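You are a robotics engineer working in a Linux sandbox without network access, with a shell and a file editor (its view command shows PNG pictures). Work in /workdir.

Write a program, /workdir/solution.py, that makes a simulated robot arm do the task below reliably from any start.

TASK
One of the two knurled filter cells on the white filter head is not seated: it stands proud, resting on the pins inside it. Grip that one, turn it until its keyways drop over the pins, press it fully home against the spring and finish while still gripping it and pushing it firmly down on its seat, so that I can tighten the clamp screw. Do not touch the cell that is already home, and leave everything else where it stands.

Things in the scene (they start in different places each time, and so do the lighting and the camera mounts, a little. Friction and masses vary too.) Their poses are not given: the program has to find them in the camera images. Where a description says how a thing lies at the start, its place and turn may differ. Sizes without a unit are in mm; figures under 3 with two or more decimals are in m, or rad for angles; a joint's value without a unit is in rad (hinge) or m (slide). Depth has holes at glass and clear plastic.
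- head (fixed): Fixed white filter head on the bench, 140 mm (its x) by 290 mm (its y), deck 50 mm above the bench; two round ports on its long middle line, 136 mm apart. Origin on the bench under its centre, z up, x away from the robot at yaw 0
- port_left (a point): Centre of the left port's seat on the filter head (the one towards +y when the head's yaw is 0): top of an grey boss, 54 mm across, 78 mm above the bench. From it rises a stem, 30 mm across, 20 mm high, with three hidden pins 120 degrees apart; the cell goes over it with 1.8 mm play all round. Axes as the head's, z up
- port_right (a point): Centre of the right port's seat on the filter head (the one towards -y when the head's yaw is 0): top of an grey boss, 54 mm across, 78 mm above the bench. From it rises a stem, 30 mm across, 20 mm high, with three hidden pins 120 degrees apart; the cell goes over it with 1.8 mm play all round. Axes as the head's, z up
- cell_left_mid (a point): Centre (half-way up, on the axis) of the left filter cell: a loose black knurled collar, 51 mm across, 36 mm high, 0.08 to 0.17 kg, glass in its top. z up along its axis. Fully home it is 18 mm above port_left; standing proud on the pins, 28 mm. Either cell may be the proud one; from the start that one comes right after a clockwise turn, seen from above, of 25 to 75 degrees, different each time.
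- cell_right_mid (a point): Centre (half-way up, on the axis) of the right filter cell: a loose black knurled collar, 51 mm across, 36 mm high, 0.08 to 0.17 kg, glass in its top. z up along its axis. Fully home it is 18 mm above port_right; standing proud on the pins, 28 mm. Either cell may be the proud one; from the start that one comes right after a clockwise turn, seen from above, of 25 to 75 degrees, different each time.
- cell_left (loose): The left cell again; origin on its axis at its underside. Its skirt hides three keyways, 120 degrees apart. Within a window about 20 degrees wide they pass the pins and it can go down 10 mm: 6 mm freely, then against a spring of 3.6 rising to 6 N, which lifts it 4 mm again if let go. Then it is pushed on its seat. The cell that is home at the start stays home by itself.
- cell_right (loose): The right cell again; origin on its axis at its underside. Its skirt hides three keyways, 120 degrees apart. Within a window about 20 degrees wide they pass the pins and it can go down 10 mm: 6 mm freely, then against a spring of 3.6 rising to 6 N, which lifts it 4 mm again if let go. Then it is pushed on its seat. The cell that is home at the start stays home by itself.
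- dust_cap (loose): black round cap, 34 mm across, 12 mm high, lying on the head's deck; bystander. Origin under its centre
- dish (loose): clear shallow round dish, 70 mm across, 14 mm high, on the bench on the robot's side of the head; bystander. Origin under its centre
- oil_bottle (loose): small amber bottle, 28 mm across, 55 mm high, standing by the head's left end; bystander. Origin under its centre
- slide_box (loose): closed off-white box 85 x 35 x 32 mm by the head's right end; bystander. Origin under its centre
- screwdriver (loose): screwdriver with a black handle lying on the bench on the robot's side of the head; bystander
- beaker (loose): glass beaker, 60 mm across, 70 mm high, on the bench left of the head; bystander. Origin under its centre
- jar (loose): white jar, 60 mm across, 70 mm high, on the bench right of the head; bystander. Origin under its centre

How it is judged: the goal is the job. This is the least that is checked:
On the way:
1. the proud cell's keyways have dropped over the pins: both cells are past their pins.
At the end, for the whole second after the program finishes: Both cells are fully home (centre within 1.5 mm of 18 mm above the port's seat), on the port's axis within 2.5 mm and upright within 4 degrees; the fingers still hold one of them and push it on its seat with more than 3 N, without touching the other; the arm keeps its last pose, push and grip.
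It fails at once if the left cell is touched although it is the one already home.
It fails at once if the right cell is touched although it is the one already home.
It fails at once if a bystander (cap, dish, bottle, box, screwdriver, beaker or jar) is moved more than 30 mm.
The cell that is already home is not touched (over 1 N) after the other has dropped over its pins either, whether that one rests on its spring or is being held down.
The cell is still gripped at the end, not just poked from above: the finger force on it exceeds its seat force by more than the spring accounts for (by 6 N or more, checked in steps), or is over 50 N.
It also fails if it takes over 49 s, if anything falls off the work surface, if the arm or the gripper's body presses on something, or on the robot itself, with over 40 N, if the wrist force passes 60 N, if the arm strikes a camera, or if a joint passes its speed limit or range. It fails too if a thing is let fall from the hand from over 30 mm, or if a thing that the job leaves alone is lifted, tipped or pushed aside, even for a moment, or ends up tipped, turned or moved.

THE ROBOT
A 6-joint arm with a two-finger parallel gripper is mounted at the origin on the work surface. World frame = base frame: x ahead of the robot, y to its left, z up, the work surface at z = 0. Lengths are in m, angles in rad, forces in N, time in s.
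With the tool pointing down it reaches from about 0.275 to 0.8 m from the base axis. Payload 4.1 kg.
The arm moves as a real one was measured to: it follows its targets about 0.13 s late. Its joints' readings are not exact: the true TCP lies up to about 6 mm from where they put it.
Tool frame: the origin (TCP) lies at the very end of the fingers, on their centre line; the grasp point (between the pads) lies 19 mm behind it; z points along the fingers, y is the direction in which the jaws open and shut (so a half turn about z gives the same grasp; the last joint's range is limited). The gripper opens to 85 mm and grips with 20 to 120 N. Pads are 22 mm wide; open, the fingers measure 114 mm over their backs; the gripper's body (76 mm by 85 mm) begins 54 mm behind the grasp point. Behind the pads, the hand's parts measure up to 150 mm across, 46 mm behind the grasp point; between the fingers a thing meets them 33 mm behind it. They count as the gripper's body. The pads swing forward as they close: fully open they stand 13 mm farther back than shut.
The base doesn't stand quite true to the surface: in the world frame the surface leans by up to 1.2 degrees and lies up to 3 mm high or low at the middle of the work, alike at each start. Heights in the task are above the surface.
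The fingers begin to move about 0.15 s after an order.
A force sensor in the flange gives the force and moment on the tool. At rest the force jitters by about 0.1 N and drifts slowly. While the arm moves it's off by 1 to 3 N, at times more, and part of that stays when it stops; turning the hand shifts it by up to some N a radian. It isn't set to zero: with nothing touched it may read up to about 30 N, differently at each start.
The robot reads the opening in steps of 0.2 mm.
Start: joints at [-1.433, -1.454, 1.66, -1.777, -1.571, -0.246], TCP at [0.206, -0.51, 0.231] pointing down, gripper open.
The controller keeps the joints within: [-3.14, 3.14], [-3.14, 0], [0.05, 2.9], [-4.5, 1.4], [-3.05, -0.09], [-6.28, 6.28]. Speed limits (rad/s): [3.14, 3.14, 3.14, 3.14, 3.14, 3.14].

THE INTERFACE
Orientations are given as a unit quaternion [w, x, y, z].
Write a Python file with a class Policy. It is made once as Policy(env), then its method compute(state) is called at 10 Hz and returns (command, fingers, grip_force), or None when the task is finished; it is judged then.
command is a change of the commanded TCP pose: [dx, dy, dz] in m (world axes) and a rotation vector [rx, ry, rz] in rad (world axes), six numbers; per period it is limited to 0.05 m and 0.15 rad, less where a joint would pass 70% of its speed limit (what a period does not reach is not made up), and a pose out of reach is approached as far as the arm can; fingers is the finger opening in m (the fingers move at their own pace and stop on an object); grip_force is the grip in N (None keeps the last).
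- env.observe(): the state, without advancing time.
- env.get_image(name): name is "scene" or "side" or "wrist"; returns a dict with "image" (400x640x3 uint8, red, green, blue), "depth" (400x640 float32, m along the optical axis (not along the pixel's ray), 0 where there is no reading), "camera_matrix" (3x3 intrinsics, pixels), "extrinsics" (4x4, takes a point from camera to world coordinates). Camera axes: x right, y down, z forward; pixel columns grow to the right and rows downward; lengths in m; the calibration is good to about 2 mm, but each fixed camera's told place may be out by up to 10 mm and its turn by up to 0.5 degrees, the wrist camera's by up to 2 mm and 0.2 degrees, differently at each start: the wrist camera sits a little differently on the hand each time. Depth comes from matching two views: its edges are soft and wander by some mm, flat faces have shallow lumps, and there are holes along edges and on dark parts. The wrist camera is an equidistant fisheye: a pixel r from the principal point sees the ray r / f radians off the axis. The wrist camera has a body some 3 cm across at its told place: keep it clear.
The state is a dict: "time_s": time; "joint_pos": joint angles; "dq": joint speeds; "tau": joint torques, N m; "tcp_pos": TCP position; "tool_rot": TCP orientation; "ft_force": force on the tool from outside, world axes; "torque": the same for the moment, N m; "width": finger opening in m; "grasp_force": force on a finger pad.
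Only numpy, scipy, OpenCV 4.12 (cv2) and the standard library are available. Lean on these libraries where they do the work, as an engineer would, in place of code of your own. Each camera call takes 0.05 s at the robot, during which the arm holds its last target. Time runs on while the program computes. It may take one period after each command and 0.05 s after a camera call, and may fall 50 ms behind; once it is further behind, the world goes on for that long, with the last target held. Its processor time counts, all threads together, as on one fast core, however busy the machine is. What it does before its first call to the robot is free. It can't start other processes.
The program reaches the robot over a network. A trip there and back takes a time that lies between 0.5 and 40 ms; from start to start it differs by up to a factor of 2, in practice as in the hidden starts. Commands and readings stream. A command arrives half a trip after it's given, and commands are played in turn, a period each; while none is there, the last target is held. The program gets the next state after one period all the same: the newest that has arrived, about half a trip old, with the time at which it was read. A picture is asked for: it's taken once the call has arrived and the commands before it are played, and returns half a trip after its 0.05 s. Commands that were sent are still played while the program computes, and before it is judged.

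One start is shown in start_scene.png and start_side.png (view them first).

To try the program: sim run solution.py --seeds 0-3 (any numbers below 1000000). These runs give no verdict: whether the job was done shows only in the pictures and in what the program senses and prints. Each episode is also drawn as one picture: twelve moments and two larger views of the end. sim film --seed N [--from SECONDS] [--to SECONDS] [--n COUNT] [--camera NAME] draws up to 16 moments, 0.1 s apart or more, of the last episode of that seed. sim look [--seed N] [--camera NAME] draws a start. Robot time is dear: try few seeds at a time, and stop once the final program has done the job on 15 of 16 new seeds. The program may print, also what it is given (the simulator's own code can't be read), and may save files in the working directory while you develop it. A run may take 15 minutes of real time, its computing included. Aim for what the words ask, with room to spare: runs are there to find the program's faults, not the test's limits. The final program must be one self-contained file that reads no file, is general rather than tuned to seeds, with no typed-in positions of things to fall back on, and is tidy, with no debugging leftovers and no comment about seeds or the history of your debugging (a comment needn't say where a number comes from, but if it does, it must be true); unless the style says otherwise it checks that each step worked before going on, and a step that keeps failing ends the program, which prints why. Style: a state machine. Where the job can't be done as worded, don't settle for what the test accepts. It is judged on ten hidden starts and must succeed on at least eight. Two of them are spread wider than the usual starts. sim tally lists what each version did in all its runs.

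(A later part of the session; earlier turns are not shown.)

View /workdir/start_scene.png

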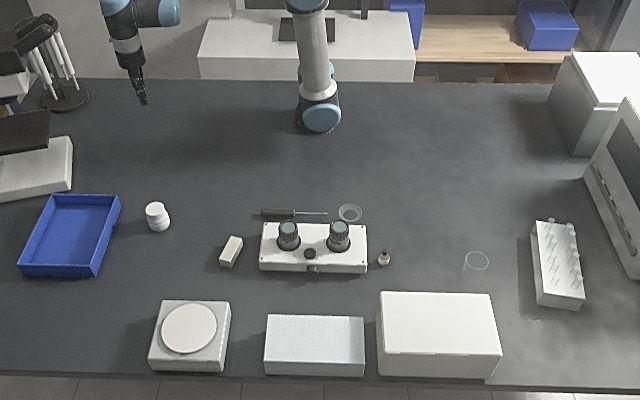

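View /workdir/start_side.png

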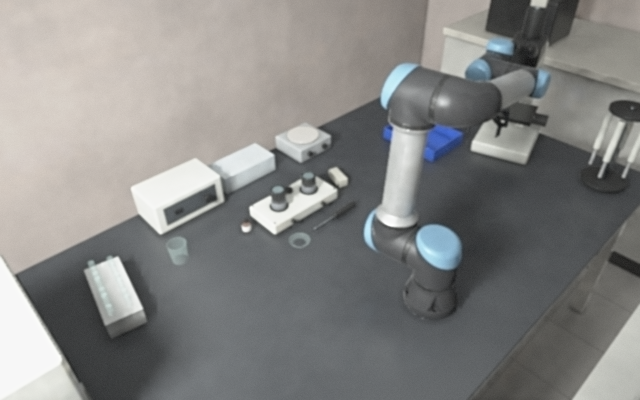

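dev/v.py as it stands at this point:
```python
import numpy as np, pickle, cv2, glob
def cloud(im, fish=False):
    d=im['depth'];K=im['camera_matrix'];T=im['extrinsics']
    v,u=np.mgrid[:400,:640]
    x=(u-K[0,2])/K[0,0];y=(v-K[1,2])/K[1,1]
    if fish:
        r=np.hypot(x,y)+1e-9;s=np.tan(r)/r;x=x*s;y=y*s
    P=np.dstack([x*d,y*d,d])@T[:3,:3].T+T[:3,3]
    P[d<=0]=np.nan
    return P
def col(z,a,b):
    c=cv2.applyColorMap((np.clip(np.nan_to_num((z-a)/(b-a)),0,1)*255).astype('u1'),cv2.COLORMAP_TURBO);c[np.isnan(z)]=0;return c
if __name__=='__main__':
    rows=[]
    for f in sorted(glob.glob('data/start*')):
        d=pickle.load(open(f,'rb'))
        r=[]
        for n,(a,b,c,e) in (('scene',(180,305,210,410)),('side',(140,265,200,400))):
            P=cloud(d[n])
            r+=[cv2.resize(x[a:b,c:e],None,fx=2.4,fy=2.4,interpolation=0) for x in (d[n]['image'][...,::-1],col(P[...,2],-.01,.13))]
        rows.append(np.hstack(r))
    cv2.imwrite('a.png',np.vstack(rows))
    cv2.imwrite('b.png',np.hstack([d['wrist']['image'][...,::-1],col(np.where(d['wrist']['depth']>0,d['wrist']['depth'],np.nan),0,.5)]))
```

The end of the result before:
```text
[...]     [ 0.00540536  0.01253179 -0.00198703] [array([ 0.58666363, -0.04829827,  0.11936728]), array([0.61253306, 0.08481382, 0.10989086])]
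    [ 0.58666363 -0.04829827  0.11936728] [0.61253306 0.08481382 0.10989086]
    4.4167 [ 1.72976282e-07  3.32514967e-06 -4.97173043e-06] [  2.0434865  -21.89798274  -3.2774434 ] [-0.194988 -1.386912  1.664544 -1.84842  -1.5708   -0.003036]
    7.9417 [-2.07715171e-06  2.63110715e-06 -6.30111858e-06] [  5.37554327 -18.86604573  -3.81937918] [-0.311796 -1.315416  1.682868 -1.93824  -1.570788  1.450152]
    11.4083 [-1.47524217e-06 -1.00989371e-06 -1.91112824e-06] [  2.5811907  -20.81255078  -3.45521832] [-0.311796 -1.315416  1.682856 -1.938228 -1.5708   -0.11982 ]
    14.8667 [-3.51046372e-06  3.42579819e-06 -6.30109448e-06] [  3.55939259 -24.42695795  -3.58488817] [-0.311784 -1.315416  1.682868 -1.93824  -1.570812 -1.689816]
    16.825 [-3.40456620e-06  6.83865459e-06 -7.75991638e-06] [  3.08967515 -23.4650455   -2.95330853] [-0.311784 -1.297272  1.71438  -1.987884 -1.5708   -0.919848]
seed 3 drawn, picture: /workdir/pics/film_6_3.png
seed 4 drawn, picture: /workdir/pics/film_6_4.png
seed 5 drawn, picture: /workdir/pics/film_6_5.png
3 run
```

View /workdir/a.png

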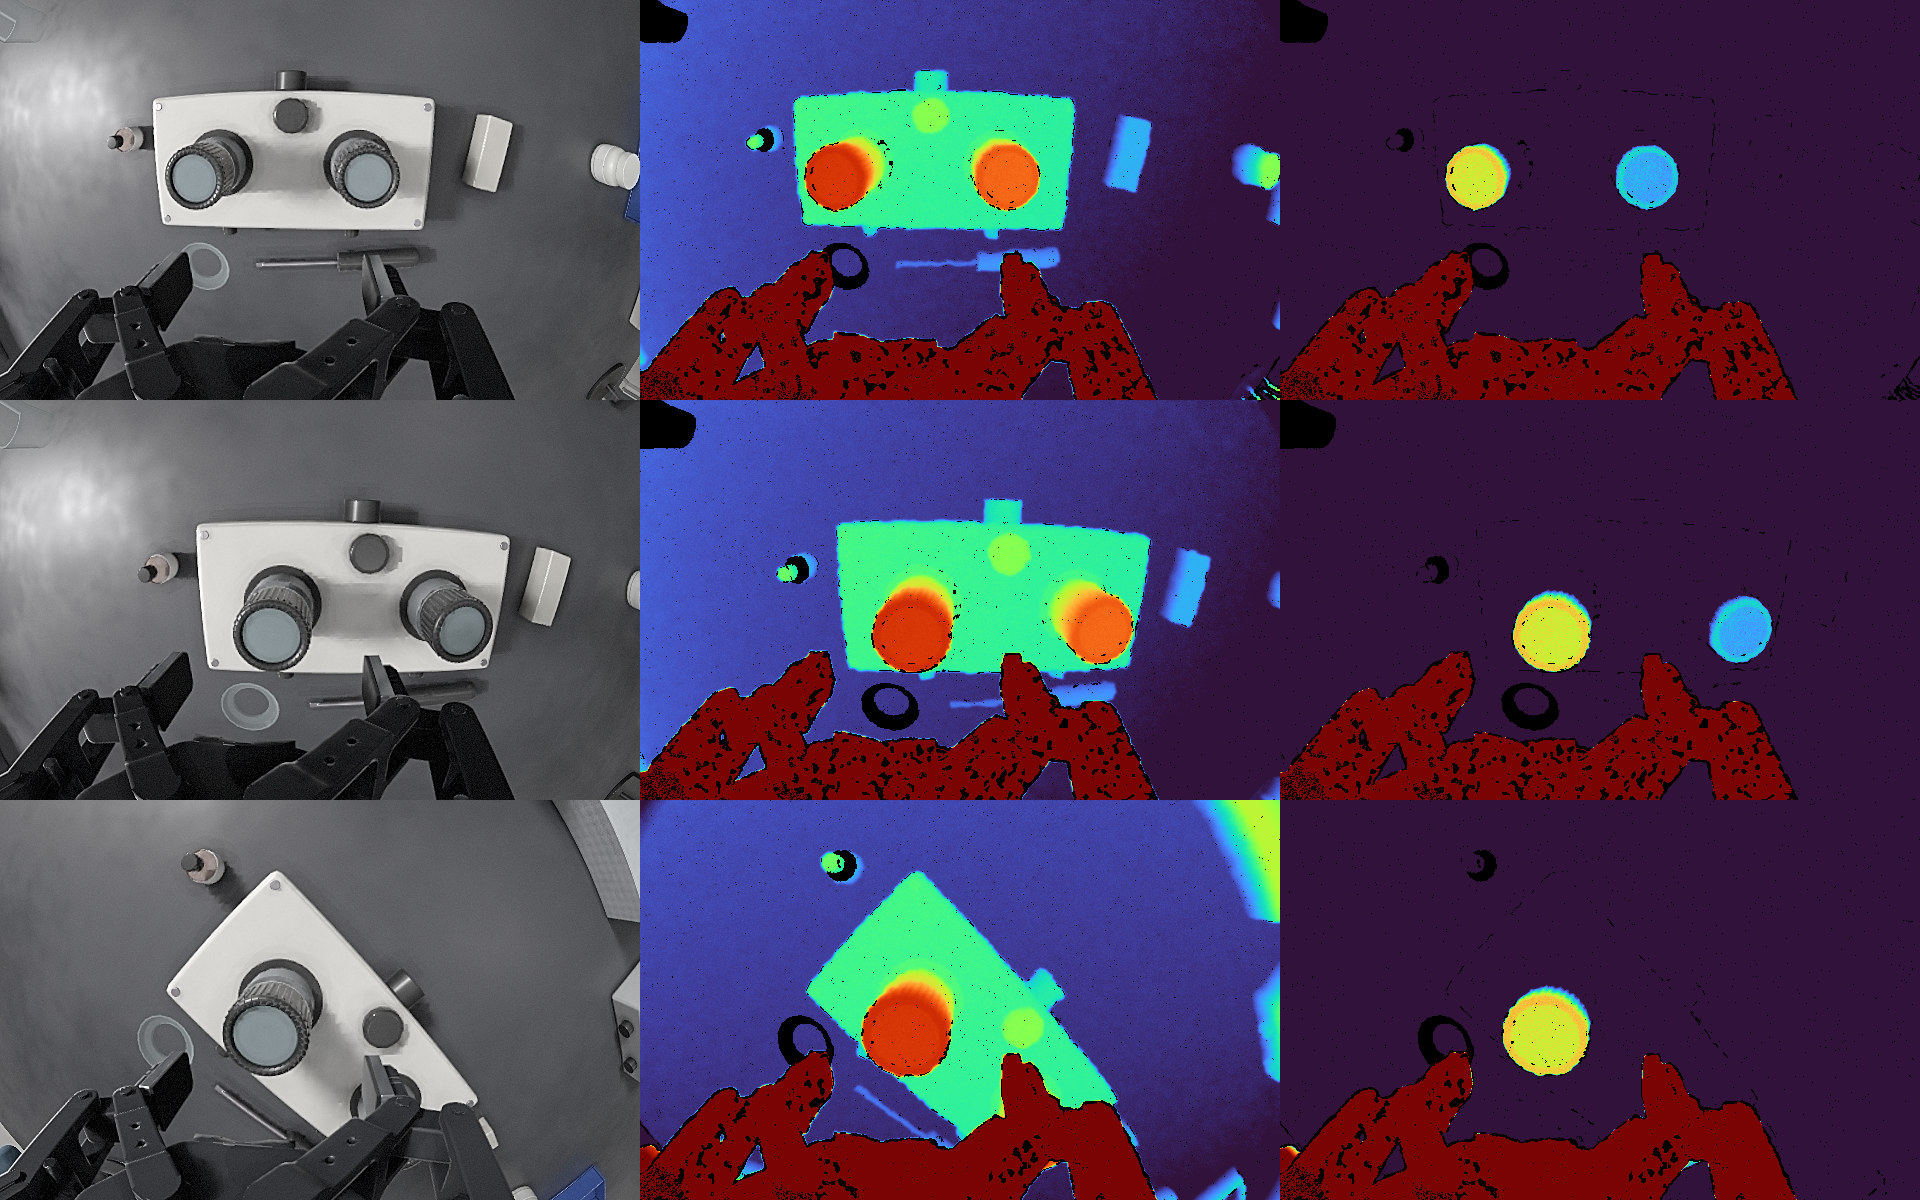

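```bash
cd /workdir; cat > dev/m.py <<'E'
from v import *
from scipy import ndimage
from scipy.optimize import least_squares
np.set_printoptions(precision=2,suppress=True,linewidth=200)
def plane(b,ts):
    c=np.r_[0,0,np.median(b[:,2])]
    for t in ts:
        k=b[abs(b[:,:2]@c[:2]+c[2]-b[:,2])<t]
        c=np.linalg.lstsq(np.c_[k[:,:2],np.ones(len(k))],k[:,2],rcond=None)[0]
    return c
def circ(p):
    r=least_squares(lambda c:np.hypot(*(p-c[:2]).T)-c[2],np.r_[p.mean(0),.025],loss='soft_l1',f_scale=.0004,x_scale=.01)
    return np.r_[r.x,r.fun.std()]
for f in sorted(glob.glob('data/sv*')):
    D=pickle.load(open(f,'rb'));print(f)
    for im,st in D['w']:
        P=cloud(im,True);o=im['extrinsics'][:3,3]
        im1=dict(im,depth=np.ones((400,640)));ray=cloud(im1,True)-o
        near=np.hypot(*(P[...,:2]-st['tcp_pos'][:2]).transpose(2,0,1))<.2
        c=plane(P[near&(abs(P[...,2]-.05)<.012)],(.006,.003,.002))
        cb=plane(P[near&(abs(P[...,2])<.012)],(.006,.003,.002))
        h=P[...,2]-P[...,:2]@c[:2]-c[2]
        l,n=ndimage.label(ndimage.binary_closing(near&(h>.05)&(h<.085)))
        s=''
        for i in range(1,n+1):
            m=l==i
            if m.sum()<1500: continue
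            hh=h[m];top=np.nanmedian(hh[hh>np.nanpercentile(hh,40)])
            t=(c[2]+top+o[:2]@c[:2]-o[2])/(ray[...,2]-ray[...,:2]@c[:2])
            Q=o+ray*t[...,None]
            mm=ndimage.binary_fill_holes(ndimage.binary_closing(m&(h>top-.003),iterations=2))
            k=max(cv2.findContours(mm.astype('u1'),0,1)[0],key=len)[:,0]
            cc=circ(Q[k[:,1],k[:,0],:2])
            g=im['image'].astype(float);rr=np.hypot(*(Q[...,:2]-cc[:2]).transpose(2,0,1));g=g[...,1]
            th=(np.median(g[rr<.012])+np.median(g[(rr>.02)&(rr<.024)]))/2
            mm=ndimage.binary_opening((g>th)&(rr<.023),iterations=2)
            k=max(cv2.findContours(mm.astype('u1'),0,1)[0],key=len)[:,0]
            s+='\n     top %.1f z %.1f depth %s glass %s'%(top*1e3,1e3*(top+cc[:2]@c[:2]+c[2]),cc*1e3,circ(Q[k[:,1],k[:,0],:2])*1e3)
        print(c*1e3,cb*1e3,s)
E
python3 dev/m.py
```

```text
data/sv_1799220828774.pkl
[ 9.04 17.21 42.64] [ 8.8  17.11 -7.44] 
     top 72.8 z 121.0 depth [456.26  83.78  24.78   0.62] glass [456.    84.52  18.35   0.29]
     top 63.0 z 108.9 depth [464.12 -50.44  24.49   0.47] glass [464.22 -51.16  18.09   0.59]
[ 8.43 17.24 42.92] [ 8.75 17.02 -7.42] 
     top 72.7 z 120.9 depth [456.29  83.7   24.72   0.65] glass [455.97  84.58  18.36   0.33]
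     top 62.9 z 108.9 depth [464.04 -50.49  24.52   0.56] glass [464.22 -51.15  18.11   0.63]
[11.68 18.4  41.34] [11.7  17.97 -8.88] 
     top 62.9 z 108.7 depth [462.81 -50.54  24.17   1.08] glass [463.04 -51.6   18.21   0.38]
     top 72.9 z 121.1 depth [454.95  83.42  24.98   0.57] glass [454.96  83.84  18.47   0.21]
[ 7.56 17.35 43.29] [ 8.54 17.29 -7.37] 
     top 72.8 z 121.0 depth [455.71  84.77  24.96   0.6 ] glass [455.68  84.86  18.45   0.21]
     top 62.8 z 108.7 depth [463.73 -50.29  25.09   0.73] glass [463.83 -50.43  18.2    0.46]
[10.19 13.9  42.36] [ 9.4  14.46 -7.57] 
     top 72.9 z 121.0 depth [454.6   85.83  24.83   0.59] glass [454.63  85.31  18.32   0.56]
[ 7.77 15.47 43.39] [ 8.49 15.7  -7.16] 
     top 72.9 z 121.1 depth [455.28  85.57  24.99   0.59] glass [455.23  85.14  18.27   0.59]
data/sv_1799220829272.pkl
[10.07 16.18 39.32] [ 10.19  15.97 -11.03] 
     top 72.9 z 117.4 depth [586.58 -41.98  24.24   0.47] glass [586.41 -42.07  18.42   0.23]
     top 62.8 z 109.7 depth [606.7   91.99  24.7    0.52] glass [606.96  92.69  18.49   0.25]
[10.03 15.95 39.33] [ 10.24  15.96 -11.07] 
     top 73.0 z 117.5 depth [586.85 -41.98  24.37   0.5 ] glass [586.4  -42.1   18.41   0.24]
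     top 62.9 z 109.7 depth [606.56  92.03  24.77   0.66] glass [606.98  92.69  18.48   0.24]
[10.52 17.47 39.33] [ 10.58  16.97 -11.01] 
     top 72.8 z 117.5 depth [583.94 -43.81  24.7    0.49] glass [584.07 -43.39  18.35   0.23]
[ 9.   16.25 40.13] [  9.94  15.6  -10.74] 
     top 72.9 z 117.6 depth [587.19 -42.51  24.9    0.47] glass [586.76 -42.27  18.38   0.29]
     top 62.7 z 109.8 depth [607.13  91.56  25.29   0.78] glass [607.19  92.72  18.46   0.27]
[10.83 15.47 38.99] [ 11.1   14.99 -11.47] 
     top 63.0 z 109.9 depth [604.63  87.62  19.89   4.44] glass [604.87  90.91  15.21   3.07]
     top 72.9 z 117.6 depth [585.62 -39.21  24.72   0.46] glass [585.54 -39.51  18.43   0.23]
[ 9.45 15.57 39.92] [ 10.32  15.24 -10.87] 
     top 62.9 z 110.0 depth [607.01  93.5   25.32   0.82] glass [607.16  94.04  18.47   0.23]
     top 72.9 z 117.7 depth [587.02 -40.54  24.96   0.56] glass [586.54 -40.66  18.32   0.43]
data/sv_1799220831800.pkl
[ 8.87 17.55 40.88] [ 9.08 17.57 -9.26] 
     top 62.5 z 108.9 depth [585.53  17.73  24.16   0.53] glass [585.26  17.5   18.11   0.35]
     top 72.5 z 121.5 depth [623.94 146.31  24.58   0.56] glass [623.79 147.13  18.27   0.26]
[ 8.53 17.78 41.05] [ 9.1  17.41 -9.26] 
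     top 62.5 z 108.9 depth [585.61  17.72  24.08   0.53] glass [585.23  17.47  18.13   0.35]
     top 72.5 z 121.5 depth [623.81 146.54  24.76   0.58] glass [623.77 147.09  18.26   0.26]
[12.59 18.13 38.27] [ 11.82  17.9  -11.26] 
     top 62.5 z 108.5 depth [583.59  18.35  23.88   1.41] glass [583.5   17.31  18.19   0.37]
     top 72.5 z 121.2 depth [621.89 146.21  24.73   0.56] glass [622.03 146.58  18.35   0.35]
[ 8.03 17.6  41.12] [ 9.01 17.51 -9.48] 
     top 75.6 z 126.7 depth [786.07 210.09  27.18  10.15] glass [762.58 214.95  32.95   5.27]
     top 62.5 z 108.7 depth [585.58  18.16  24.97   0.68] glass [585.09  18.11  18.15   0.37]
     top 72.6 z 121.3 depth [623.96 147.28  24.75   0.58] glass [623.72 147.4   18.24   0.45]
[ 9.66 13.77 40.63] [ 9.74 14.81 -9.57] 
     top 75.8 z 126.9 depth [795.82 203.51  25.71   8.39] glass [-19008.66  -3570.39  20153.24      3.99]
     top 72.6 z 121.3 depth [623.13 149.25  24.63   0.53] glass [622.86 149.07  18.29   0.54]
[ 7.38 16.18 41.73] [ 8.66 15.95 -9.03] 
     top 72.6 z 121.3 depth [623.79 148.38  24.98   0.44] glass [623.78 148.27  18.06   0.72]
```

```bash
cd /workdir; cat > solution.py <<'E'
"""Seat the proud filter cell: find it, grip it, turn it onto its pins and hold it down.

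    LOCATE > SURVEY > CENTRE > DESCEND > GRIP > LOAD > TURN > PRESS > VERIFY > DONE

Each state is a generator: it yields one command per period and returns the next state.
A state whose check fails raises StepFailed, and RECOVERY names the state to go on from.
A state that keeps failing ends the program, which prints why. Units are m, rad, N and s.
"""
from collections import Counter, namedtuple
from enum import Enum, auto
from itertools import combinations

import cv2
import numpy as np
from scipy import ndimage
from scipy.optimize import least_squares
from scipy.spatial.transform import Rotation

# The filter head and its cells.
DECK_HEIGHT = 0.050
PORT_SPACING = 0.136
CELL_DIAMETER = 0.051
HOME_TOP = 0.064            # top of a seated cell above the deck
STROKE = 0.010              # a proud cell stands this much higher
KEYWAY_WINDOW = np.radians(20)
SWEEP = np.radians(95)      # a clockwise turn that spans every possible window

# Motion.
PERIOD = 0.1
DEADLINE = 47.0
REACH = 0.85
TRAVEL_SPEED = 0.25
TRAVEL_RATE = 1.1
DESCENT_SPEED = 0.05
SEARCH_RATE = 0.22
SURVEY_HEIGHT = 0.080       # TCP above the top of the cells
SURVEY_SETBACK = 0.030      # brings the cells into the clear part of the wrist image
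HOVER_HEIGHT = 0.035        # TCP above the top of the proud cell
GRIP_DEPTH = 0.030          # TCP below the top of the proud cell

# Grip and contact.
OPEN_WIDTH = 0.085
SHUT_WIDTH = 0.040
GRIP_FORCE = 80.0
SEARCH_PUSH = 8.0
SEAT_PUSH = 22.0
BUMP_FORCE = 10.0
OVERLOAD_FORCE = 42.0
SIDE_DEADBAND = 4.0         # the force reading wanders by about this much as the hand turns
PUSH_GAIN = 2e-5            # m per period for each N of force error
SIDE_GAIN = 2e-5
MAX_CONTACT_STEP = 0.0004

MAX_FAILURES = 3

Cell = namedtuple("Cell", "top height")     # centre of its top; height of that above the deck


class State(Enum):
    LOCATE = auto()
    SURVEY = auto()
    CENTRE = auto()
    DESCEND = auto()
    GRIP = auto()
    LOAD = auto()
    TURN = auto()
    PRESS = auto()
    VERIFY = auto()
    BACK_OFF = auto()
    DONE = auto()


RECOVERY = {
    State.LOCATE: State.LOCATE,
    State.SURVEY: State.LOCATE,
    State.CENTRE: State.SURVEY,
    State.DESCEND: State.BACK_OFF,
    State.GRIP: State.BACK_OFF,
    State.LOAD: State.BACK_OFF,
    State.TURN: State.BACK_OFF,
    State.PRESS: State.BACK_OFF,
    State.VERIFY: State.BACK_OFF,
    State.BACK_OFF: State.BACK_OFF,
}


class StepFailed(Exception):
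    """A step did not have the effect it should."""


def require(condition, reason):
    if not condition:
        raise StepFailed(reason)


def unit(vector):
    return vector / np.linalg.norm(vector)


def pointing_down(yaw, up=(0.0, 0.0, 1.0)):
    """Tool orientation with the fingers against `up` and the tool's x axis at `yaw`."""
    lean, _ = Rotation.align_vectors([up], [[0.0, 0.0, 1.0]])
    return lean * Rotation.from_euler("xz", [np.pi, yaw])


class Plane:
    """The nearly level plane on which most of the given points lie."""

    def __init__(self, points, tolerances):
        design = np.c_[points[:, :2], np.ones(len(points))]
        require(len(points) > 200, "too little depth to fit a plane")
        coeffs = np.array([0.0, 0.0, np.median(points[:, 2])])
        for tolerance in tolerances:
            close = np.abs(design @ coeffs - points[:, 2]) < tolerance
            require(close.sum() > 100, "no flat surface where one should be")
            coeffs = np.linalg.lstsq(design[close], points[close, 2], rcond=None)[0]
        self.normal = unit(np.array([-coeffs[0], -coeffs[1], 1.0]))
        self.offset = coeffs[2] * self.normal[2]

    def height(self, points):
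        return points @ self.normal - self.offset


class View:
    """One depth picture as world rays and points (NaN where there is no reading)."""

    def __init__(self, env, camera):
        shot = env.get_image(camera)
        depth, matrix, pose = shot["depth"], shot["camera_matrix"], shot["extrinsics"]
        rows, cols = np.indices(depth.shape)
        x = (cols - matrix[0, 2]) / matrix[0, 0]
        y = (rows - matrix[1, 2]) / matrix[1, 1]
        if camera == "wrist":
            angle = np.maximum(np.hypot(x, y), 1e-9)
            stretch = np.tan(angle) / angle
            x, y = x * stretch, y * stretch
        self.origin = pose[:3, 3]
        self.rays = np.dstack([x, y, np.ones_like(x)]) @ pose[:3, :3].T
        self.points = self.origin + self.rays * np.where(depth > 0, depth, np.nan)[..., None]

    def within(self, centre, radius):
        """Mask of the pixels that lie within `radius` of `centre`, seen from above."""
        return np.hypot(self.points[..., 0] - centre[0], self.points[..., 1] - centre[1]) < radius


def find_cell_pair(view):
    """Rough tops of the two cells in a fixed camera's view: two posts with the deck between."""
    points = view.points[view.within((0.0, 0.0), REACH) & (view.points[..., 0] > 0)]
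    bench = Plane(points[np.abs(points[:, 2]) < 0.04][::8], (0.03, 0.015, 0.008))
    heights = bench.height(points) - DECK_HEIGHT
    tall = points[(heights > HOME_TOP - 0.018) & (heights < HOME_TOP + STROKE + 0.02)]

    bins = ((tall[:, :2] + REACH) / 0.005).astype(int)
    occupied = np.zeros(bins.max(axis=0, initial=0) + 1, bool)
    occupied[tuple(bins.T)] = True
    labels = ndimage.label(occupied, np.ones((3, 3)))[0][tuple(bins.T)]
    posts = []
    for label in np.flatnonzero(np.bincount(labels) > 40):
        blob = tall[labels == label]
        if blob[:, :2].std(axis=0).max() < 0.4 * CELL_DIAMETER:
            posts.append(blob[blob[:, 2] >= np.median(blob[:, 2])].mean(axis=0))

    def spacing_error(pair):
        return abs(np.linalg.norm((pair[0] - pair[1])[:2]) - PORT_SPACING)

    for pair in sorted(combinations(posts, 2), key=spacing_error):
        between = view.points[view.within(np.mean(pair, axis=0), 0.035)]
        if (spacing_error(pair) < 0.015 and len(between) > 20
                and abs(np.median(bench.height(between)) - DECK_HEIGHT) < 0.015):
            tops = np.array(pair)
            tops[:, 2] = DECK_HEIGHT + HOME_TOP + STROKE / 2
            return tops
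    raise StepFailed("no pair of cells in view")


def find_deck(view, middle):
    """The deck's plane in a wrist view, given the point midway between the cells."""
    near_deck = view.within(middle, 0.14) & (np.abs(view.points[..., 2] - DECK_HEIGHT) < 0.025)
    return Plane(view.points[near_deck][::4], (0.008, 0.003, 0.0015))


def top_height(view, deck, guess):
    """Height above the deck of the middle of the cell top that is near `guess`."""
    heights = deck.height(view.points[view.within(guess, 0.016)])
    heights = heights[np.abs(heights - HOME_TOP - STROKE / 2) < 1.5 * STROKE]
    require(len(heights) > 100, "no cell top where one should be")
    return np.median(heights)


def measure_cell(view, deck, guess):
    """Fit a circle to the outline of the cell top that is near `guess` in a wrist view."""
    height = top_height(view, deck, guess)
    level = view.within(guess, 0.06) & (np.abs(deck.height(view.points) - height) < 0.003)
    level = cv2.morphologyEx(level.astype(np.uint8), cv2.MORPH_CLOSE, np.ones((5, 5), np.uint8))
    outlines, _ = cv2.findContours(level, cv2.RETR_EXTERNAL, cv2.CHAIN_APPROX_NONE)
    require(outlines, "the cell top has no outline")
    cols, rows = max(outlines, key=cv2.contourArea)[:, 0].T

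    # Depth is poor on edges, so the outline's rays are cut with the plane of the top.
    rays = view.rays[rows, cols]
    rim = view.origin + rays * ((height - deck.height(view.origin)) / (rays @ deck.normal))[:, None]
    fit = least_squares(lambda c: np.linalg.norm(rim[:, :2] - c[:2], axis=1) - c[2],
                        np.r_[rim[:, :2].mean(axis=0), CELL_DIAMETER / 2],
                        loss="soft_l1", f_scale=0.0004, x_scale=0.01)
    require(abs(2 * fit.x[2] - CELL_DIAMETER) < 0.005 and np.median(np.abs(fit.fun)) < 0.0012,
            "the outline is not that of a cell")
    top = np.r_[fit.x[:2], rim[:, 2].mean()]
    return Cell(top + deck.normal * (height - deck.height(top)), height)


class Policy:
    def __init__(self, env):
        self.env = env
        self.obs = None
        self.state = State.LOCATE
        self.failures = Counter()
        self.cameras = ["scene", "side"]
        self.fingers = OPEN_WIDTH
        self.force_zero = np.zeros(3)
        self.tops = None            # centres of the two cell tops
        self.head_yaw = None
        self.proud = None           # centre of the proud cell's top
        self.home_height = None     # the seated cell's top above the deck, as measured
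        self.up = None              # the ports' axis
        self.pin_level = None       # the TCP's level with the cell pushed onto the pins
        self.handlers = {
            State.LOCATE: self.locate, State.SURVEY: self.survey, State.CENTRE: self.centre,
            State.DESCEND: self.descend, State.GRIP: self.grip, State.LOAD: self.load,
            State.TURN: self.turn, State.PRESS: self.press, State.VERIFY: self.verify,
            State.BACK_OFF: self.back_off,
        }
        self.machine = self.run()

    def compute(self, state):
        self.obs = state
        if state["time_s"] > DEADLINE:
            print(f"Stopped: out of time in {self.state.name}.")
            return None
        return next(self.machine, None)

    def run(self):
        while self.state is not State.DONE:
            try:
                self.state = yield from self.handlers[self.state]()
            except StepFailed as reason:
                print(f"{self.state.name} failed: {reason}.")
                self.failures[self.state] += 1
                if self.failures[self.state] >= MAX_FAILURES:
                    print(f"Stopped: {self.state.name} failed {MAX_FAILURES} times.")
                    return
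                self.state = RECOVERY[self.state]

    # States

    def locate(self):
        """Find the two cells roughly, with the other fixed camera each time round."""
        yield self.command()
        camera = self.cameras[0]
        self.cameras.reverse()
        self.set_tops(find_cell_pair(View(self.env, camera)))
        return State.SURVEY

    def survey(self):
        """Look at both cells from above and tell the proud one by its height."""
        middle = self.tops.mean(axis=0)
        rotation = pointing_down(self.head_yaw)
        offset = rotation.apply([-SURVEY_SETBACK, 0.0, -SURVEY_HEIGHT])
        yield from self.move_to(middle + offset, rotation)
        view = View(self.env, "wrist")
        deck = find_deck(view, middle)
        home, proud = sorted((measure_cell(view, deck, top) for top in self.tops),
                             key=lambda cell: cell.height)
        spacing = np.linalg.norm((proud.top - home.top)[:2])
        require(abs(spacing - PORT_SPACING) < 0.008, f"the cells are {spacing * 1e3:.0f} mm apart")
        require(0.25 * STROKE < proud.height - home.height < 1.5 * STROKE,
                f"the cells differ in height by {(proud.height - home.height) * 1e3:.1f} mm")
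        self.set_tops(np.array([home.top, proud.top]))
        self.proud, self.home_height, self.up = proud.top, home.height, deck.normal
        return State.CENTRE

    def centre(self):
        """Measure the proud cell from two sides: half a turn cancels the camera's mounting error."""
        hover = self.proud + HOVER_HEIGHT * self.up
        tops, normals = [], []
        for side in (-np.pi / 2, np.pi / 2):
            yield from self.move_to(hover, pointing_down(self.head_yaw + side, self.up),
                                    via_yaw=self.head_yaw)
            view = View(self.env, "wrist")
            deck = find_deck(view, self.tops.mean(axis=0))
            tops.append(measure_cell(view, deck, self.proud).top)
            normals.append(deck.normal)
        gap = np.linalg.norm(tops[0] - tops[1])
        require(gap < 0.010, f"the two looks differ by {gap * 1e3:.1f} mm")
        self.proud, self.up = np.mean(tops, axis=0), unit(np.mean(normals, axis=0))
        return State.DESCEND

    def descend(self):
        """Lower the open fingers round the cell, stopping at any touch."""
        yield from self.tare()
        yield from self.move_to(self.proud - GRIP_DEPTH * self.up,
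                                pointing_down(self.head_yaw + np.pi / 2, self.up),
                                speed=DESCENT_SPEED, guarded=True)
        return State.GRIP

    def grip(self):
        """Close on the cell, giving way to whatever force that raises."""
        yield from self.tare()
        self.fingers = SHUT_WIDTH
        steady = 0
        for _ in range(40):
            width = self.obs["width"]
            yield self.comply(0.0) if self.holding() else self.command()
            steady = steady + 1 if self.holding() and abs(self.obs["width"] - width) < 3e-4 else 0
            if steady >= 4:
                return State.LOAD
        raise StepFailed(f"no grip, the fingers are {self.obs['width'] * 1e3:.1f} mm apart")

    def load(self):
        """Push the cell lightly onto its pins."""
        start = self.level()
        steady = 0
        for _ in range(50):
            yield self.comply(SEARCH_PUSH)
            self.check_contact()
            steady = steady + 1 if abs(self.push() - SEARCH_PUSH) < 2.0 else 0
            if steady >= 3:
                self.pin_level = self.level()
                return State.TURN
        raise StepFailed(f"no steady contact with the pins after {(start - self.level()) * 1e3:.1f} mm")

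    def turn(self):
        """Turn clockwise under the light push until the cell sinks between the pins."""
        step = SEARCH_RATE * PERIOD
        turned = 0.0
        while self.sunk() < 0.002:
            require(turned < SWEEP, "the keyways did not drop over the pins")
            on_pins = self.push() > 0.4 * SEARCH_PUSH
            angle = step if on_pins else 0.3 * step
            turned += angle
            yield self.comply(SEARCH_PUSH, clockwise=angle)
            self.check_contact()
        return State.PRESS

    def press(self):
        """Push the cell through the spring's travel until it stands firmly on its seat."""
        steady = 0
        for _ in range(100):
            yield self.comply(SEAT_PUSH)
            self.check_contact()
            steady = steady + 1 if abs(self.push() - SEAT_PUSH) < 2.5 else 0
            if steady >= 5:
                require(self.sunk() > 0.8 * STROKE, f"the cell stuck after {self.sunk() * 1e3:.1f} mm")
                return State.VERIFY
        raise StepFailed("the push did not settle")

    def verify(self):
        """Check that the cell is level with the seated one, and still gripped and pushed."""
        view = View(self.env, "wrist")
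        deck = find_deck(view, self.tops.mean(axis=0))
        excess = top_height(view, deck, self.proud) - self.home_height
        require(abs(excess) < 0.0012, f"the cell is {excess * 1e3:.1f} mm above home")
        yield self.command()
        self.check_contact()
        require(self.push() > 0.7 * SEAT_PUSH, "the push has faded")
        print(f"Done: the cell is {excess * 1e3:+.1f} mm from home, pushed with {self.push():.1f} N.")
        return State.DONE

    def back_off(self):
        """Let go of the cell and rise clear of it, to start afresh."""
        self.fingers = OPEN_WIDTH
        yield from self.wait_for(lambda: self.obs["width"] > OPEN_WIDTH - 0.005, "the fingers did not open")
        rise = self.proud @ self.up + HOVER_HEIGHT - self.level()
        yield from self.move_to(self.obs["tcp_pos"] + rise * self.up, self.rotation())
        return State.SURVEY

    # Sensing

    def set_tops(self, tops):
        self.tops = tops
        right, left = sorted(tops, key=lambda top: top[1])
        self.head_yaw = np.arctan2(right[0] - left[0], left[1] - right[1])

    def rotation(self):
        return Rotation.from_quat(self.obs["tool_rot"], scalar_first=True)

    def level(self):
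        return self.obs["tcp_pos"] @ self.up

    def sunk(self):
        return self.pin_level - self.level()

    def force(self):
        return self.obs["ft_force"] - self.force_zero

    def push(self):
        return self.force() @ self.up

    def holding(self):
        return (abs(self.obs["width"] - CELL_DIAMETER) < 0.005
                and self.obs["grasp_force"] > 0.4 * GRIP_FORCE)

    def check_contact(self):
        require(self.holding(), "the grip was lost")
        require(np.linalg.norm(self.force()) < OVERLOAD_FORCE, "the force on the hand is too high")

    def tare(self):
        readings = []
        for _ in range(3):
            yield self.command()
            readings.append(self.obs["ft_force"])
        self.force_zero = np.mean(readings, axis=0)

    # Motion

    def command(self, shift=(0.0, 0.0, 0.0), spin=(0.0, 0.0, 0.0)):
        return np.r_[shift, spin], self.fingers, GRIP_FORCE

    def comply(self, push, clockwise=0.0):
        """One period of force control: seek `push` along the axis and yield to side forces."""
        side = self.force() - self.push() * self.up
        side *= 1.0 - SIDE_DEADBAND / max(np.linalg.norm(side), SIDE_DEADBAND)
        shift = PUSH_GAIN * (self.push() - push) * self.up + SIDE_GAIN * side
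        shift *= MAX_CONTACT_STEP / max(np.linalg.norm(shift), MAX_CONTACT_STEP)
        return self.command(shift, -clockwise * self.up)

    def wait_for(self, condition, reason):
        for _ in range(25):
            yield self.command()
            if condition():
                return
        raise StepFailed(reason)

    def move_to(self, position, rotation, speed=TRAVEL_SPEED, guarded=False, via_yaw=None):
        """Move smoothly from rest to a pose and wait until the arm stands there."""
        shift = position - self.obs["tcp_pos"]
        spin = (rotation * self.rotation().inv()).as_rotvec()
        if via_yaw is not None:
            via = pointing_down(via_yaw, self.up)
            spin = (rotation * via.inv()).as_rotvec() + (via * self.rotation().inv()).as_rotvec()
        duration = max(np.linalg.norm(shift) / speed, np.linalg.norm(spin) / TRAVEL_RATE, 0.3)
        phase = np.linspace(0.0, np.pi, int(np.ceil(1.3 * duration / PERIOD)) + 1)
        for share in np.diff((1.0 - np.cos(phase)) / 2):
            yield self.command(share * shift, share * spin)
            require(not guarded or np.linalg.norm(self.force()) < BUMP_FORCE, "the hand met something")
        yield self.command()
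        yield from self.wait_for(lambda: np.abs(self.obs["dq"]).max() < 0.006, "the arm did not settle")
        require(np.linalg.norm(position - self.obs["tcp_pos"]) < 0.001
                and (rotation * self.rotation().inv()).magnitude() < 0.02, "the arm did not reach its pose")
E
cat > dev/tail.py <<'E'

import pickle, time
_P=Policy
class Policy(_P):
    def __init__(s,env):
        super().__init__(env); s.log=[]; s.extra=0; s.last=None; s.shots=[]
        g=env.get_image
        class E:
            def get_image(_,n):
                r=g(n); s.shots.append((n,s.state.name,r)); return r
        s.env=E()
    def compute(s,st):
        r=super().compute(st) if not s.extra else None
        if s.state!=s.last: print('%.1f %s'%(st['time_s'],s.state.name),end=' | '); s.last=s.state
        s.log.append(dict(st,state=s.state.name,cmd=None if r is None else r[0],zero=s.force_zero,up=s.up,proud=s.proud))
        if r is None:
            s.extra+=1
            if s.extra<16: return s.command()
            n='/workdir/data/log_%d.pkl'%(time.time()*1000)
            print('after 1.5 s: push %.1f side %.1f'%(s.push(),np.linalg.norm(s.force()[:2])),'proud',s.proud.round(3),'yaw %.2f'%s.head_yaw,n)
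            pickle.dump((s.log,s.shots),open(n,'wb'))
        return r
E
cat > dev/show.py <<'E'
import pickle,sys,glob,numpy as np
from scipy.spatial.transform import Rotation as R
f=sys.argv[1]
if not f.endswith('pkl'): f=sorted(glob.glob('data/log*'))[int(f)]
L,S=pickle.load(open(f,'rb'))
np.set_printoptions(precision=2,suppress=True,linewidth=200,floatmode='fixed',sign=' ')
for l in L:
    if l['state'] in ('LOCATE','SURVEY','CENTRE','DESCEND'): continue
    x=R.from_quat(l['tool_rot'],scalar_first=True).apply([1,0,0])
    print('%.2f %-6s'%(l['time_s'],l['state']),(l['tcp_pos']-l['proud']+.03*l['up'])*1e3,'%.1f'%np.degrees(np.arctan2(x[1],x[0])),l['ft_force']-l['zero'],'%.2f w%.1f g%.0f'%(l['torque'][2],l['width']*1e3,l['grasp_force']))
E
cat solution.py dev/tail.py > dev/run.py; sim run dev/run.py --seeds 3; python3 dev/show.py -1
```

```text
seed 3: ran (23.54 s)
  peaks (forces smoothed over 0.04 s; joint_speed as a share of its limit): {'wrist_N': 24.19, 'joint_speed': 0.45}
  printed:
    0.0 LOCATE | 0.1 SURVEY | 3.5 CENTRE | 10.0 DESCEND | 12.3 GRIP | 13.5 LOAD | 14.1 TURN | 17.8 PRESS | 20.6 VERIFY | Done: the cell is -0.2 mm from home, pushed with 19.4 N.
    20.7 DONE | after 1.5 s: push 19.4 side 5.3 proud [0.455 0.085 0.12 ] yaw 0.06 /workdir/data/log_1799221023134.pkl
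seed 3 drawn, picture: /workdir/pics/film_7_3.png
1 run
12.27 GRIP   [-0.02 -0.00  0.06] 93.4 [-0.09  0.17  0.10] -0.06 w84.9 g0
12.37 GRIP   [-0.00 -0.00  0.01] 93.4 [ 0.23 -0.10  0.10] -0.05 w84.9 g0
12.47 GRIP   [ 0.00  0.00  0.00] 93.4 [ 0.20 -0.26  0.00] -0.05 w84.9 g0
12.57 GRIP   [ 0.00  0.00  0.00] 93.4 [-0.03  0.19  0.05] -0.05 w84.9 g0
12.67 GRIP   [ 0.00  0.00  0.00] 93.4 [-0.20  0.27 -0.12] -0.05 w84.9 g0
12.77 GRIP   [ 0.00  0.00  0.00] 93.4 [ 0.10  0.30  0.12] -0.06 w80.5 g0
12.87 GRIP   [ 0.00  0.00  0.00] 93.4 [-0.17  0.12 -0.04] -0.06 w67.0 g0
12.97 GRIP   [ 0.00  0.00  0.00] 93.4 [-0.42  0.33 -0.48] -0.04 w52.3 g0
13.07 GRIP   [ 0.31 -0.04  0.36] 93.4 [-1.25  1.04  5.27] -0.04 w49.2 g83
13.17 GRIP   [ 0.31 -0.04  0.37] 93.4 [-0.94  0.62  5.27] -0.04 w49.2 g83
13.27 GRIP   [ 0.29 -0.04  0.40] 93.4 [-0.36  0.65  3.27] -0.05 w49.2 g83
13.37 GRIP   [ 0.23 -0.03  0.42] 93.4 [-0.27  0.87  2.04] -0.04 w49.2 g83
13.47 LOAD   [ 0.17 -0.03  0.43] 93.4 [-0.01  0.70  1.62] -0.05 w49.2 g83
13.57 LOAD   [ 0.14 -0.03  0.43] 93.4 [-0.33  0.95  1.57] -0.04 w49.2 g83
13.67 LOAD   [ 0.16 -0.03  0.40] 93.4 [-0.99  1.10  3.62] -0.05 w49.2 g83
13.77 LOAD   [ 0.20 -0.03  0.38] 93.4 [-2.17  0.44  5.44] -0.04 w49.2 g83
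13.87 LOAD   [ 0.25 -0.03  0.36] 93.4 [-2.12  0.90  6.50] -0.04 w49.2 g83
13.97 LOAD   [ 0.28 -0.03  0.35] 93.4 [-2.28  0.74  7.57] -0.04 w49.2 g83
14.07 TURN   [ 0.29 -0.03  0.34] 93.4 [-2.53  1.15  8.01] -0.04 w49.2 g83
14.17 TURN   [ 0.32 -0.04  0.34] 93.2 [-1.82  1.13  7.31] -0.01 w49.2 g83
14.27 TURN   [ 0.36 -0.06  0.34] 92.4 [-1.70  0.21  6.77] -0.02 w49.2 g83
14.37 TURN   [ 0.37 -0.08  0.34] 91.2 [-0.60 -0.53  7.33] -0.02 w49.2 g83
14.47 TURN   [ 0.38 -0.10  0.33] 90.0 [-1.47 -0.09  8.00] -0.01 w49.2 g83
14.57 TURN   [ 0.37 -0.11  0.33] 88.8 [-2.11 -0.66  7.98] -0.00 w49.2 g83
14.67 TURN   [ 0.36 -0.13  0.33] 87.5 [-1.97  0.06  7.99] 0.00 w49.2 g83
14.77 TURN   [ 0.35 -0.14  0.32] 86.2 [-2.91 -0.93  8.04] 0.00 w49.2 g83
14.87 TURN   [ 0.34 -0.15  0.32] 85.0 [-2.57 -1.12  8.78] -0.00 w49.2 g83
14.97 TURN   [ 0.33 -0.15  0.32] 83.7 [-3.41 -0.25  8.51] 0.01 w49.2 g83
15.07 TURN   [ 0.32 -0.15  0.32] 82.5 [-3.04 -1.49  8.55] 0.00 w49.2 g83
15.17 TURN   [ 0.31 -0.14  0.33] 81.2 [-2.12 -0.19  9.11] -0.01 w49.2 g83
15.27 TURN   [ 0.30 -0.13  0.33] 79.9 [-2.63 -0.35  8.61] -0.00 w49.2 g83
15.37 TURN   [ 0.29 -0.12  0.34] 78.7 [-1.88 -0.64  8.54] -0.01 w49.2 g83
15.47 TURN   [ 0.29 -0.11  0.34] 77.4 [-1.83 -0.18  7.02] -0.01 w49.2 g83
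15.57 TURN   [ 0.29 -0.10  0.34] 76.2 [-1.97 -0.67  7.46] -0.01 w49.2 g83
15.67 TURN   [ 0.29 -0.09  0.33] 74.9 [-0.66  0.46  8.59] -0.02 w49.2 g83
15.77 TURN   [ 0.31 -0.09  0.34] 73.6 [-0.72  0.32  7.35] -0.02 w49.2 g83
15.87 TURN   [ 0.32 -0.08  0.34] 72.4 [-1.73  0.14  6.86] -0.02 w49.2 g83
15.97 TURN   [ 0.34 -0.07  0.34] 71.1 [-0.99 -0.11  7.68] -0.02 w49.2 g83
16.07 TURN   [ 0.36 -0.07  0.33] 69.9 [-1.48  0.30  5.88] -0.02 w49.2 g83
16.17 TURN   [ 0.37 -0.07  0.32] 68.6 [-1.07  0.50  7.34] -0.01 w49.2 g83
16.27 TURN   [ 0.38 -0.09  0.30] 67.3 [-1.36  0.63  8.14] -0.01 w49.2 g83
16.37 TURN   [ 0.38 -0.11  0.29] 66.1 [-1.67 -0.26  7.52] -0.01 w49.2 g83
16.47 TURN   [ 0.35 -0.12  0.26] 64.8 [-1.87 -0.03  7.21] -0.01 w49.2 g83
16.57 TURN   [ 0.33 -0.12  0.23] 63.5 [-1.17  0.23  6.48] -0.01 w49.2 g83
16.67 TURN   [ 0.32 -0.11  0.20] 62.3 [-2.06 -0.11  6.32] -0.01 w49.2 g83
16.77 TURN   [ 0.30 -0.10  0.13] 61.0 [-1.77  0.18  5.07] -0.01 w49.2 g83
16.87 TURN   [ 0.26 -0.07  0.04] 59.8 [-0.84  1.05  3.33] -0.02 w49.2 g83
16.97 TURN   [ 0.21 -0.03 -0.10] 58.5 [-0.21  1.77  2.31] -0.03 w49.2 g83
17.07 TURN   [-0.03  0.01 -0.41] 57.3 [-0.22  1.32 -1.19] -0.05 w49.2 g83
17.17 TURN   [-0.07  0.01 -0.59] 56.7 [ 0.45  1.52 -1.34] -0.04 w49.2 g83
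17.27 TURN   [-0.06  0.02 -0.76] 56.2 [ 0.43  1.35 -1.51] -0.04 w49.2 g83
17.37 TURN   [-0.06  0.02 -0.94] 55.8 [-0.56  1.51 -0.74] -0.03 w49.2 g83
17.47 TURN   [-0.06  0.03 -1.12] 55.4 [-0.49  1.49 -1.19] -0.04 w49.2 g83
17.57 TURN   [-0.06  0.03 -1.31] 55.1 [-0.03  1.66 -1.48] -0.04 w49.2 g83
17.67 TURN   [-0.06  0.03 -1.49] 54.7 [ 0.28  0.90 -1.18] -0.04 w49.2 g83
17.77 PRESS  [-0.06  0.03 -1.68] 54.3 [ 0.47  1.72 -1.17] -0.03 w49.2 g83
17.87 PRESS  [-0.05  0.04 -1.89] 54.0 [-0.11  1.85 -1.37] -0.04 w49.2 g83
17.97 PRESS  [-0.05  0.05 -2.21] 53.8 [ 0.15  1.27 -0.67] -0.04 w49.2 g83
18.07 PRESS  [-0.04  0.05 -2.60] 53.8 [-0.16  0.60 -0.87] -0.04 w49.2 g83
18.17 PRESS  [-0.04  0.06 -2.99] 53.8 [ 0.53  0.87 -0.82] -0.04 w49.2 g83
18.27 PRESS  [-0.04  0.07 -3.39] 53.8 [ 0.55  0.70 -0.62] -0.05 w49.2 g83
18.37 PRESS  [-0.04  0.07 -3.79] 53.8 [ 0.73  0.73 -0.60] -0.05 w49.2 g83
18.47 PRESS  [-0.03  0.07 -4.19] 53.8 [ 0.45  0.38 -1.23] -0.05 w49.2 g83
18.57 PRESS  [-0.02  0.08 -4.59] 53.8 [ 0.68  0.60 -0.93] -0.04 w49.2 g83
18.67 PRESS  [-0.02  0.09 -4.99] 53.8 [ 0.28  1.47 -1.40] -0.04 w49.2 g83
18.77 PRESS  [-0.02  0.09 -5.39] 53.8 [-0.10  1.66 -1.08] -0.04 w49.2 g83
18.87 PRESS  [ 0.13  0.09 -5.63] 53.8 [-0.52  1.48  2.44] -0.02 w49.2 g83
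18.97 PRESS  [ 0.16  0.09 -5.98] 53.8 [-0.49  1.71  2.57] -0.03 w49.2 g83
19.07 PRESS  [ 0.18  0.10 -6.35] 53.8 [-0.38  1.14  2.32] -0.03 w49.2 g83
19.17 PRESS  [ 0.19  0.10 -6.74] 53.8 [-0.63  0.90  2.73] -0.03 w49.2 g83
19.27 PRESS  [ 0.20  0.11 -7.11] 53.8 [-1.69  1.04  3.97] -0.04 w49.2 g83
19.37 PRESS  [ 0.21  0.11 -7.49] 53.8 [-1.39  1.05  3.81] -0.04 w49.2 g83
19.47 PRESS  [ 0.22  0.12 -7.85] 53.8 [-1.13  1.21  3.93] -0.03 w49.2 g83
19.57 PRESS  [ 0.23  0.12 -8.20] 53.8 [-1.30  1.00  3.85] -0.03 w49.2 g83
19.67 PRESS  [ 0.23  0.13 -8.56] 53.8 [-1.25  0.87  4.09] -0.03 w49.2 g83
19.77 PRESS  [ 0.24  0.13 -8.91] 53.8 [-1.00  0.98  4.67] -0.03 w49.2 g83
19.87 PRESS  [ 0.25  0.14 -9.26] 53.8 [-1.06  1.34  4.96] -0.03 w49.2 g83
19.97 PRESS  [ 0.27  0.15 -9.59] 53.8 [-2.41  1.76  8.56] -0.02 w49.2 g83
20.07 PRESS  [ 0.40  0.14 -9.66] 53.8 [-5.96  1.76 15.44] -0.01 w49.2 g84
20.17 PRESS  [ 0.46  0.14 -9.71] 53.8 [-8.29  1.42 21.11] -0.01 w49.2 g85
20.27 PRESS  [ 0.48  0.14 -9.73] 53.8 [-9.92  0.81 22.97] 0.00 w49.2 g85
20.37 PRESS  [ 0.46  0.14 -9.73] 53.8 [-8.79  0.88 22.85] 0.00 w49.2 g85
20.47 PRESS  [ 0.44  0.15 -9.71] 53.8 [-7.10  1.09 20.71] -0.01 w49.2 g85
20.57 VERIFY [ 0.42  0.15 -9.71] 53.8 [-5.66  1.07 19.71] -0.01 w49.2 g85
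20.73 DONE   [ 0.41  0.15 -9.71] 53.8 [-5.23  0.98 19.38] -0.03 w49.2 g85
20.83 DONE   [ 0.41  0.16 -9.70] 53.8 [-5.15  0.99 19.01] -0.02 w49.2 g85
20.93 DONE   [ 0.40  0.15 -9.71] 53.8 [-4.95  0.80 19.46] -0.03 w49.2 g85
21.03 DONE   [ 0.41  0.15 -9.71] 53.8 [-4.70  1.19 19.51] -0.02 w49.2 g85
21.13 DONE   [ 0.40  0.15 -9.71] 53.8 [-4.90  1.04 19.38] -0.03 w49.2 g85
21.23 DONE   [ 0.41  0.16 -9.71] 53.8 [-4.66  1.09 19.11] -0.03 w49.2 g85
21.33 DONE   [ 0.41  0.15 -9.71] 53.8 [-4.97  0.75 19.20] -0.03 w49.2 g85
21.43 DONE   [ 0.40  0.15 -9.71] 53.8 [-4.84  1.21 19.16] -0.02 w49.2 g85
21.53 DONE   [ 0.40  0.15 -9.71] 53.8 [-4.98  0.94 19.08] -0.02 w49.2 g85
21.63 DONE   [ 0.40  0.15 -9.71] 53.8 [-5.18  1.21 19.25] -0.02 w49.2 g85
21.73 DONE   [ 0.40  0.15 -9.71] 53.8 [-4.70  0.93 19.30] -0.02 w49.2 g85
21.83 DONE   [ 0.41  0.16 -9.71] 53.8 [-5.07  0.88 19.66] -0.02 w49.2 g85
21.93 DONE   [ 0.40  0.15 -9.71] 53.8 [-4.88  0.89 19.89] -0.02 w49.2 g85
22.03 DONE   [ 0.40  0.15 -9.71] 53.8 [-4.97  1.19 19.46] -0.02 w49.2 g85
22.13 DONE   [ 0.40  0.15 -9.71] 53.8 [-4.71  1.26 19.18] -0.02 w49.2 g85
22.23 DONE   [ 0.40  0.15 -9.71] 53.8 [-4.85  0.97 19.52] -0.02 w49.2 g85
```

View /workdir/pics/film_7_3.png

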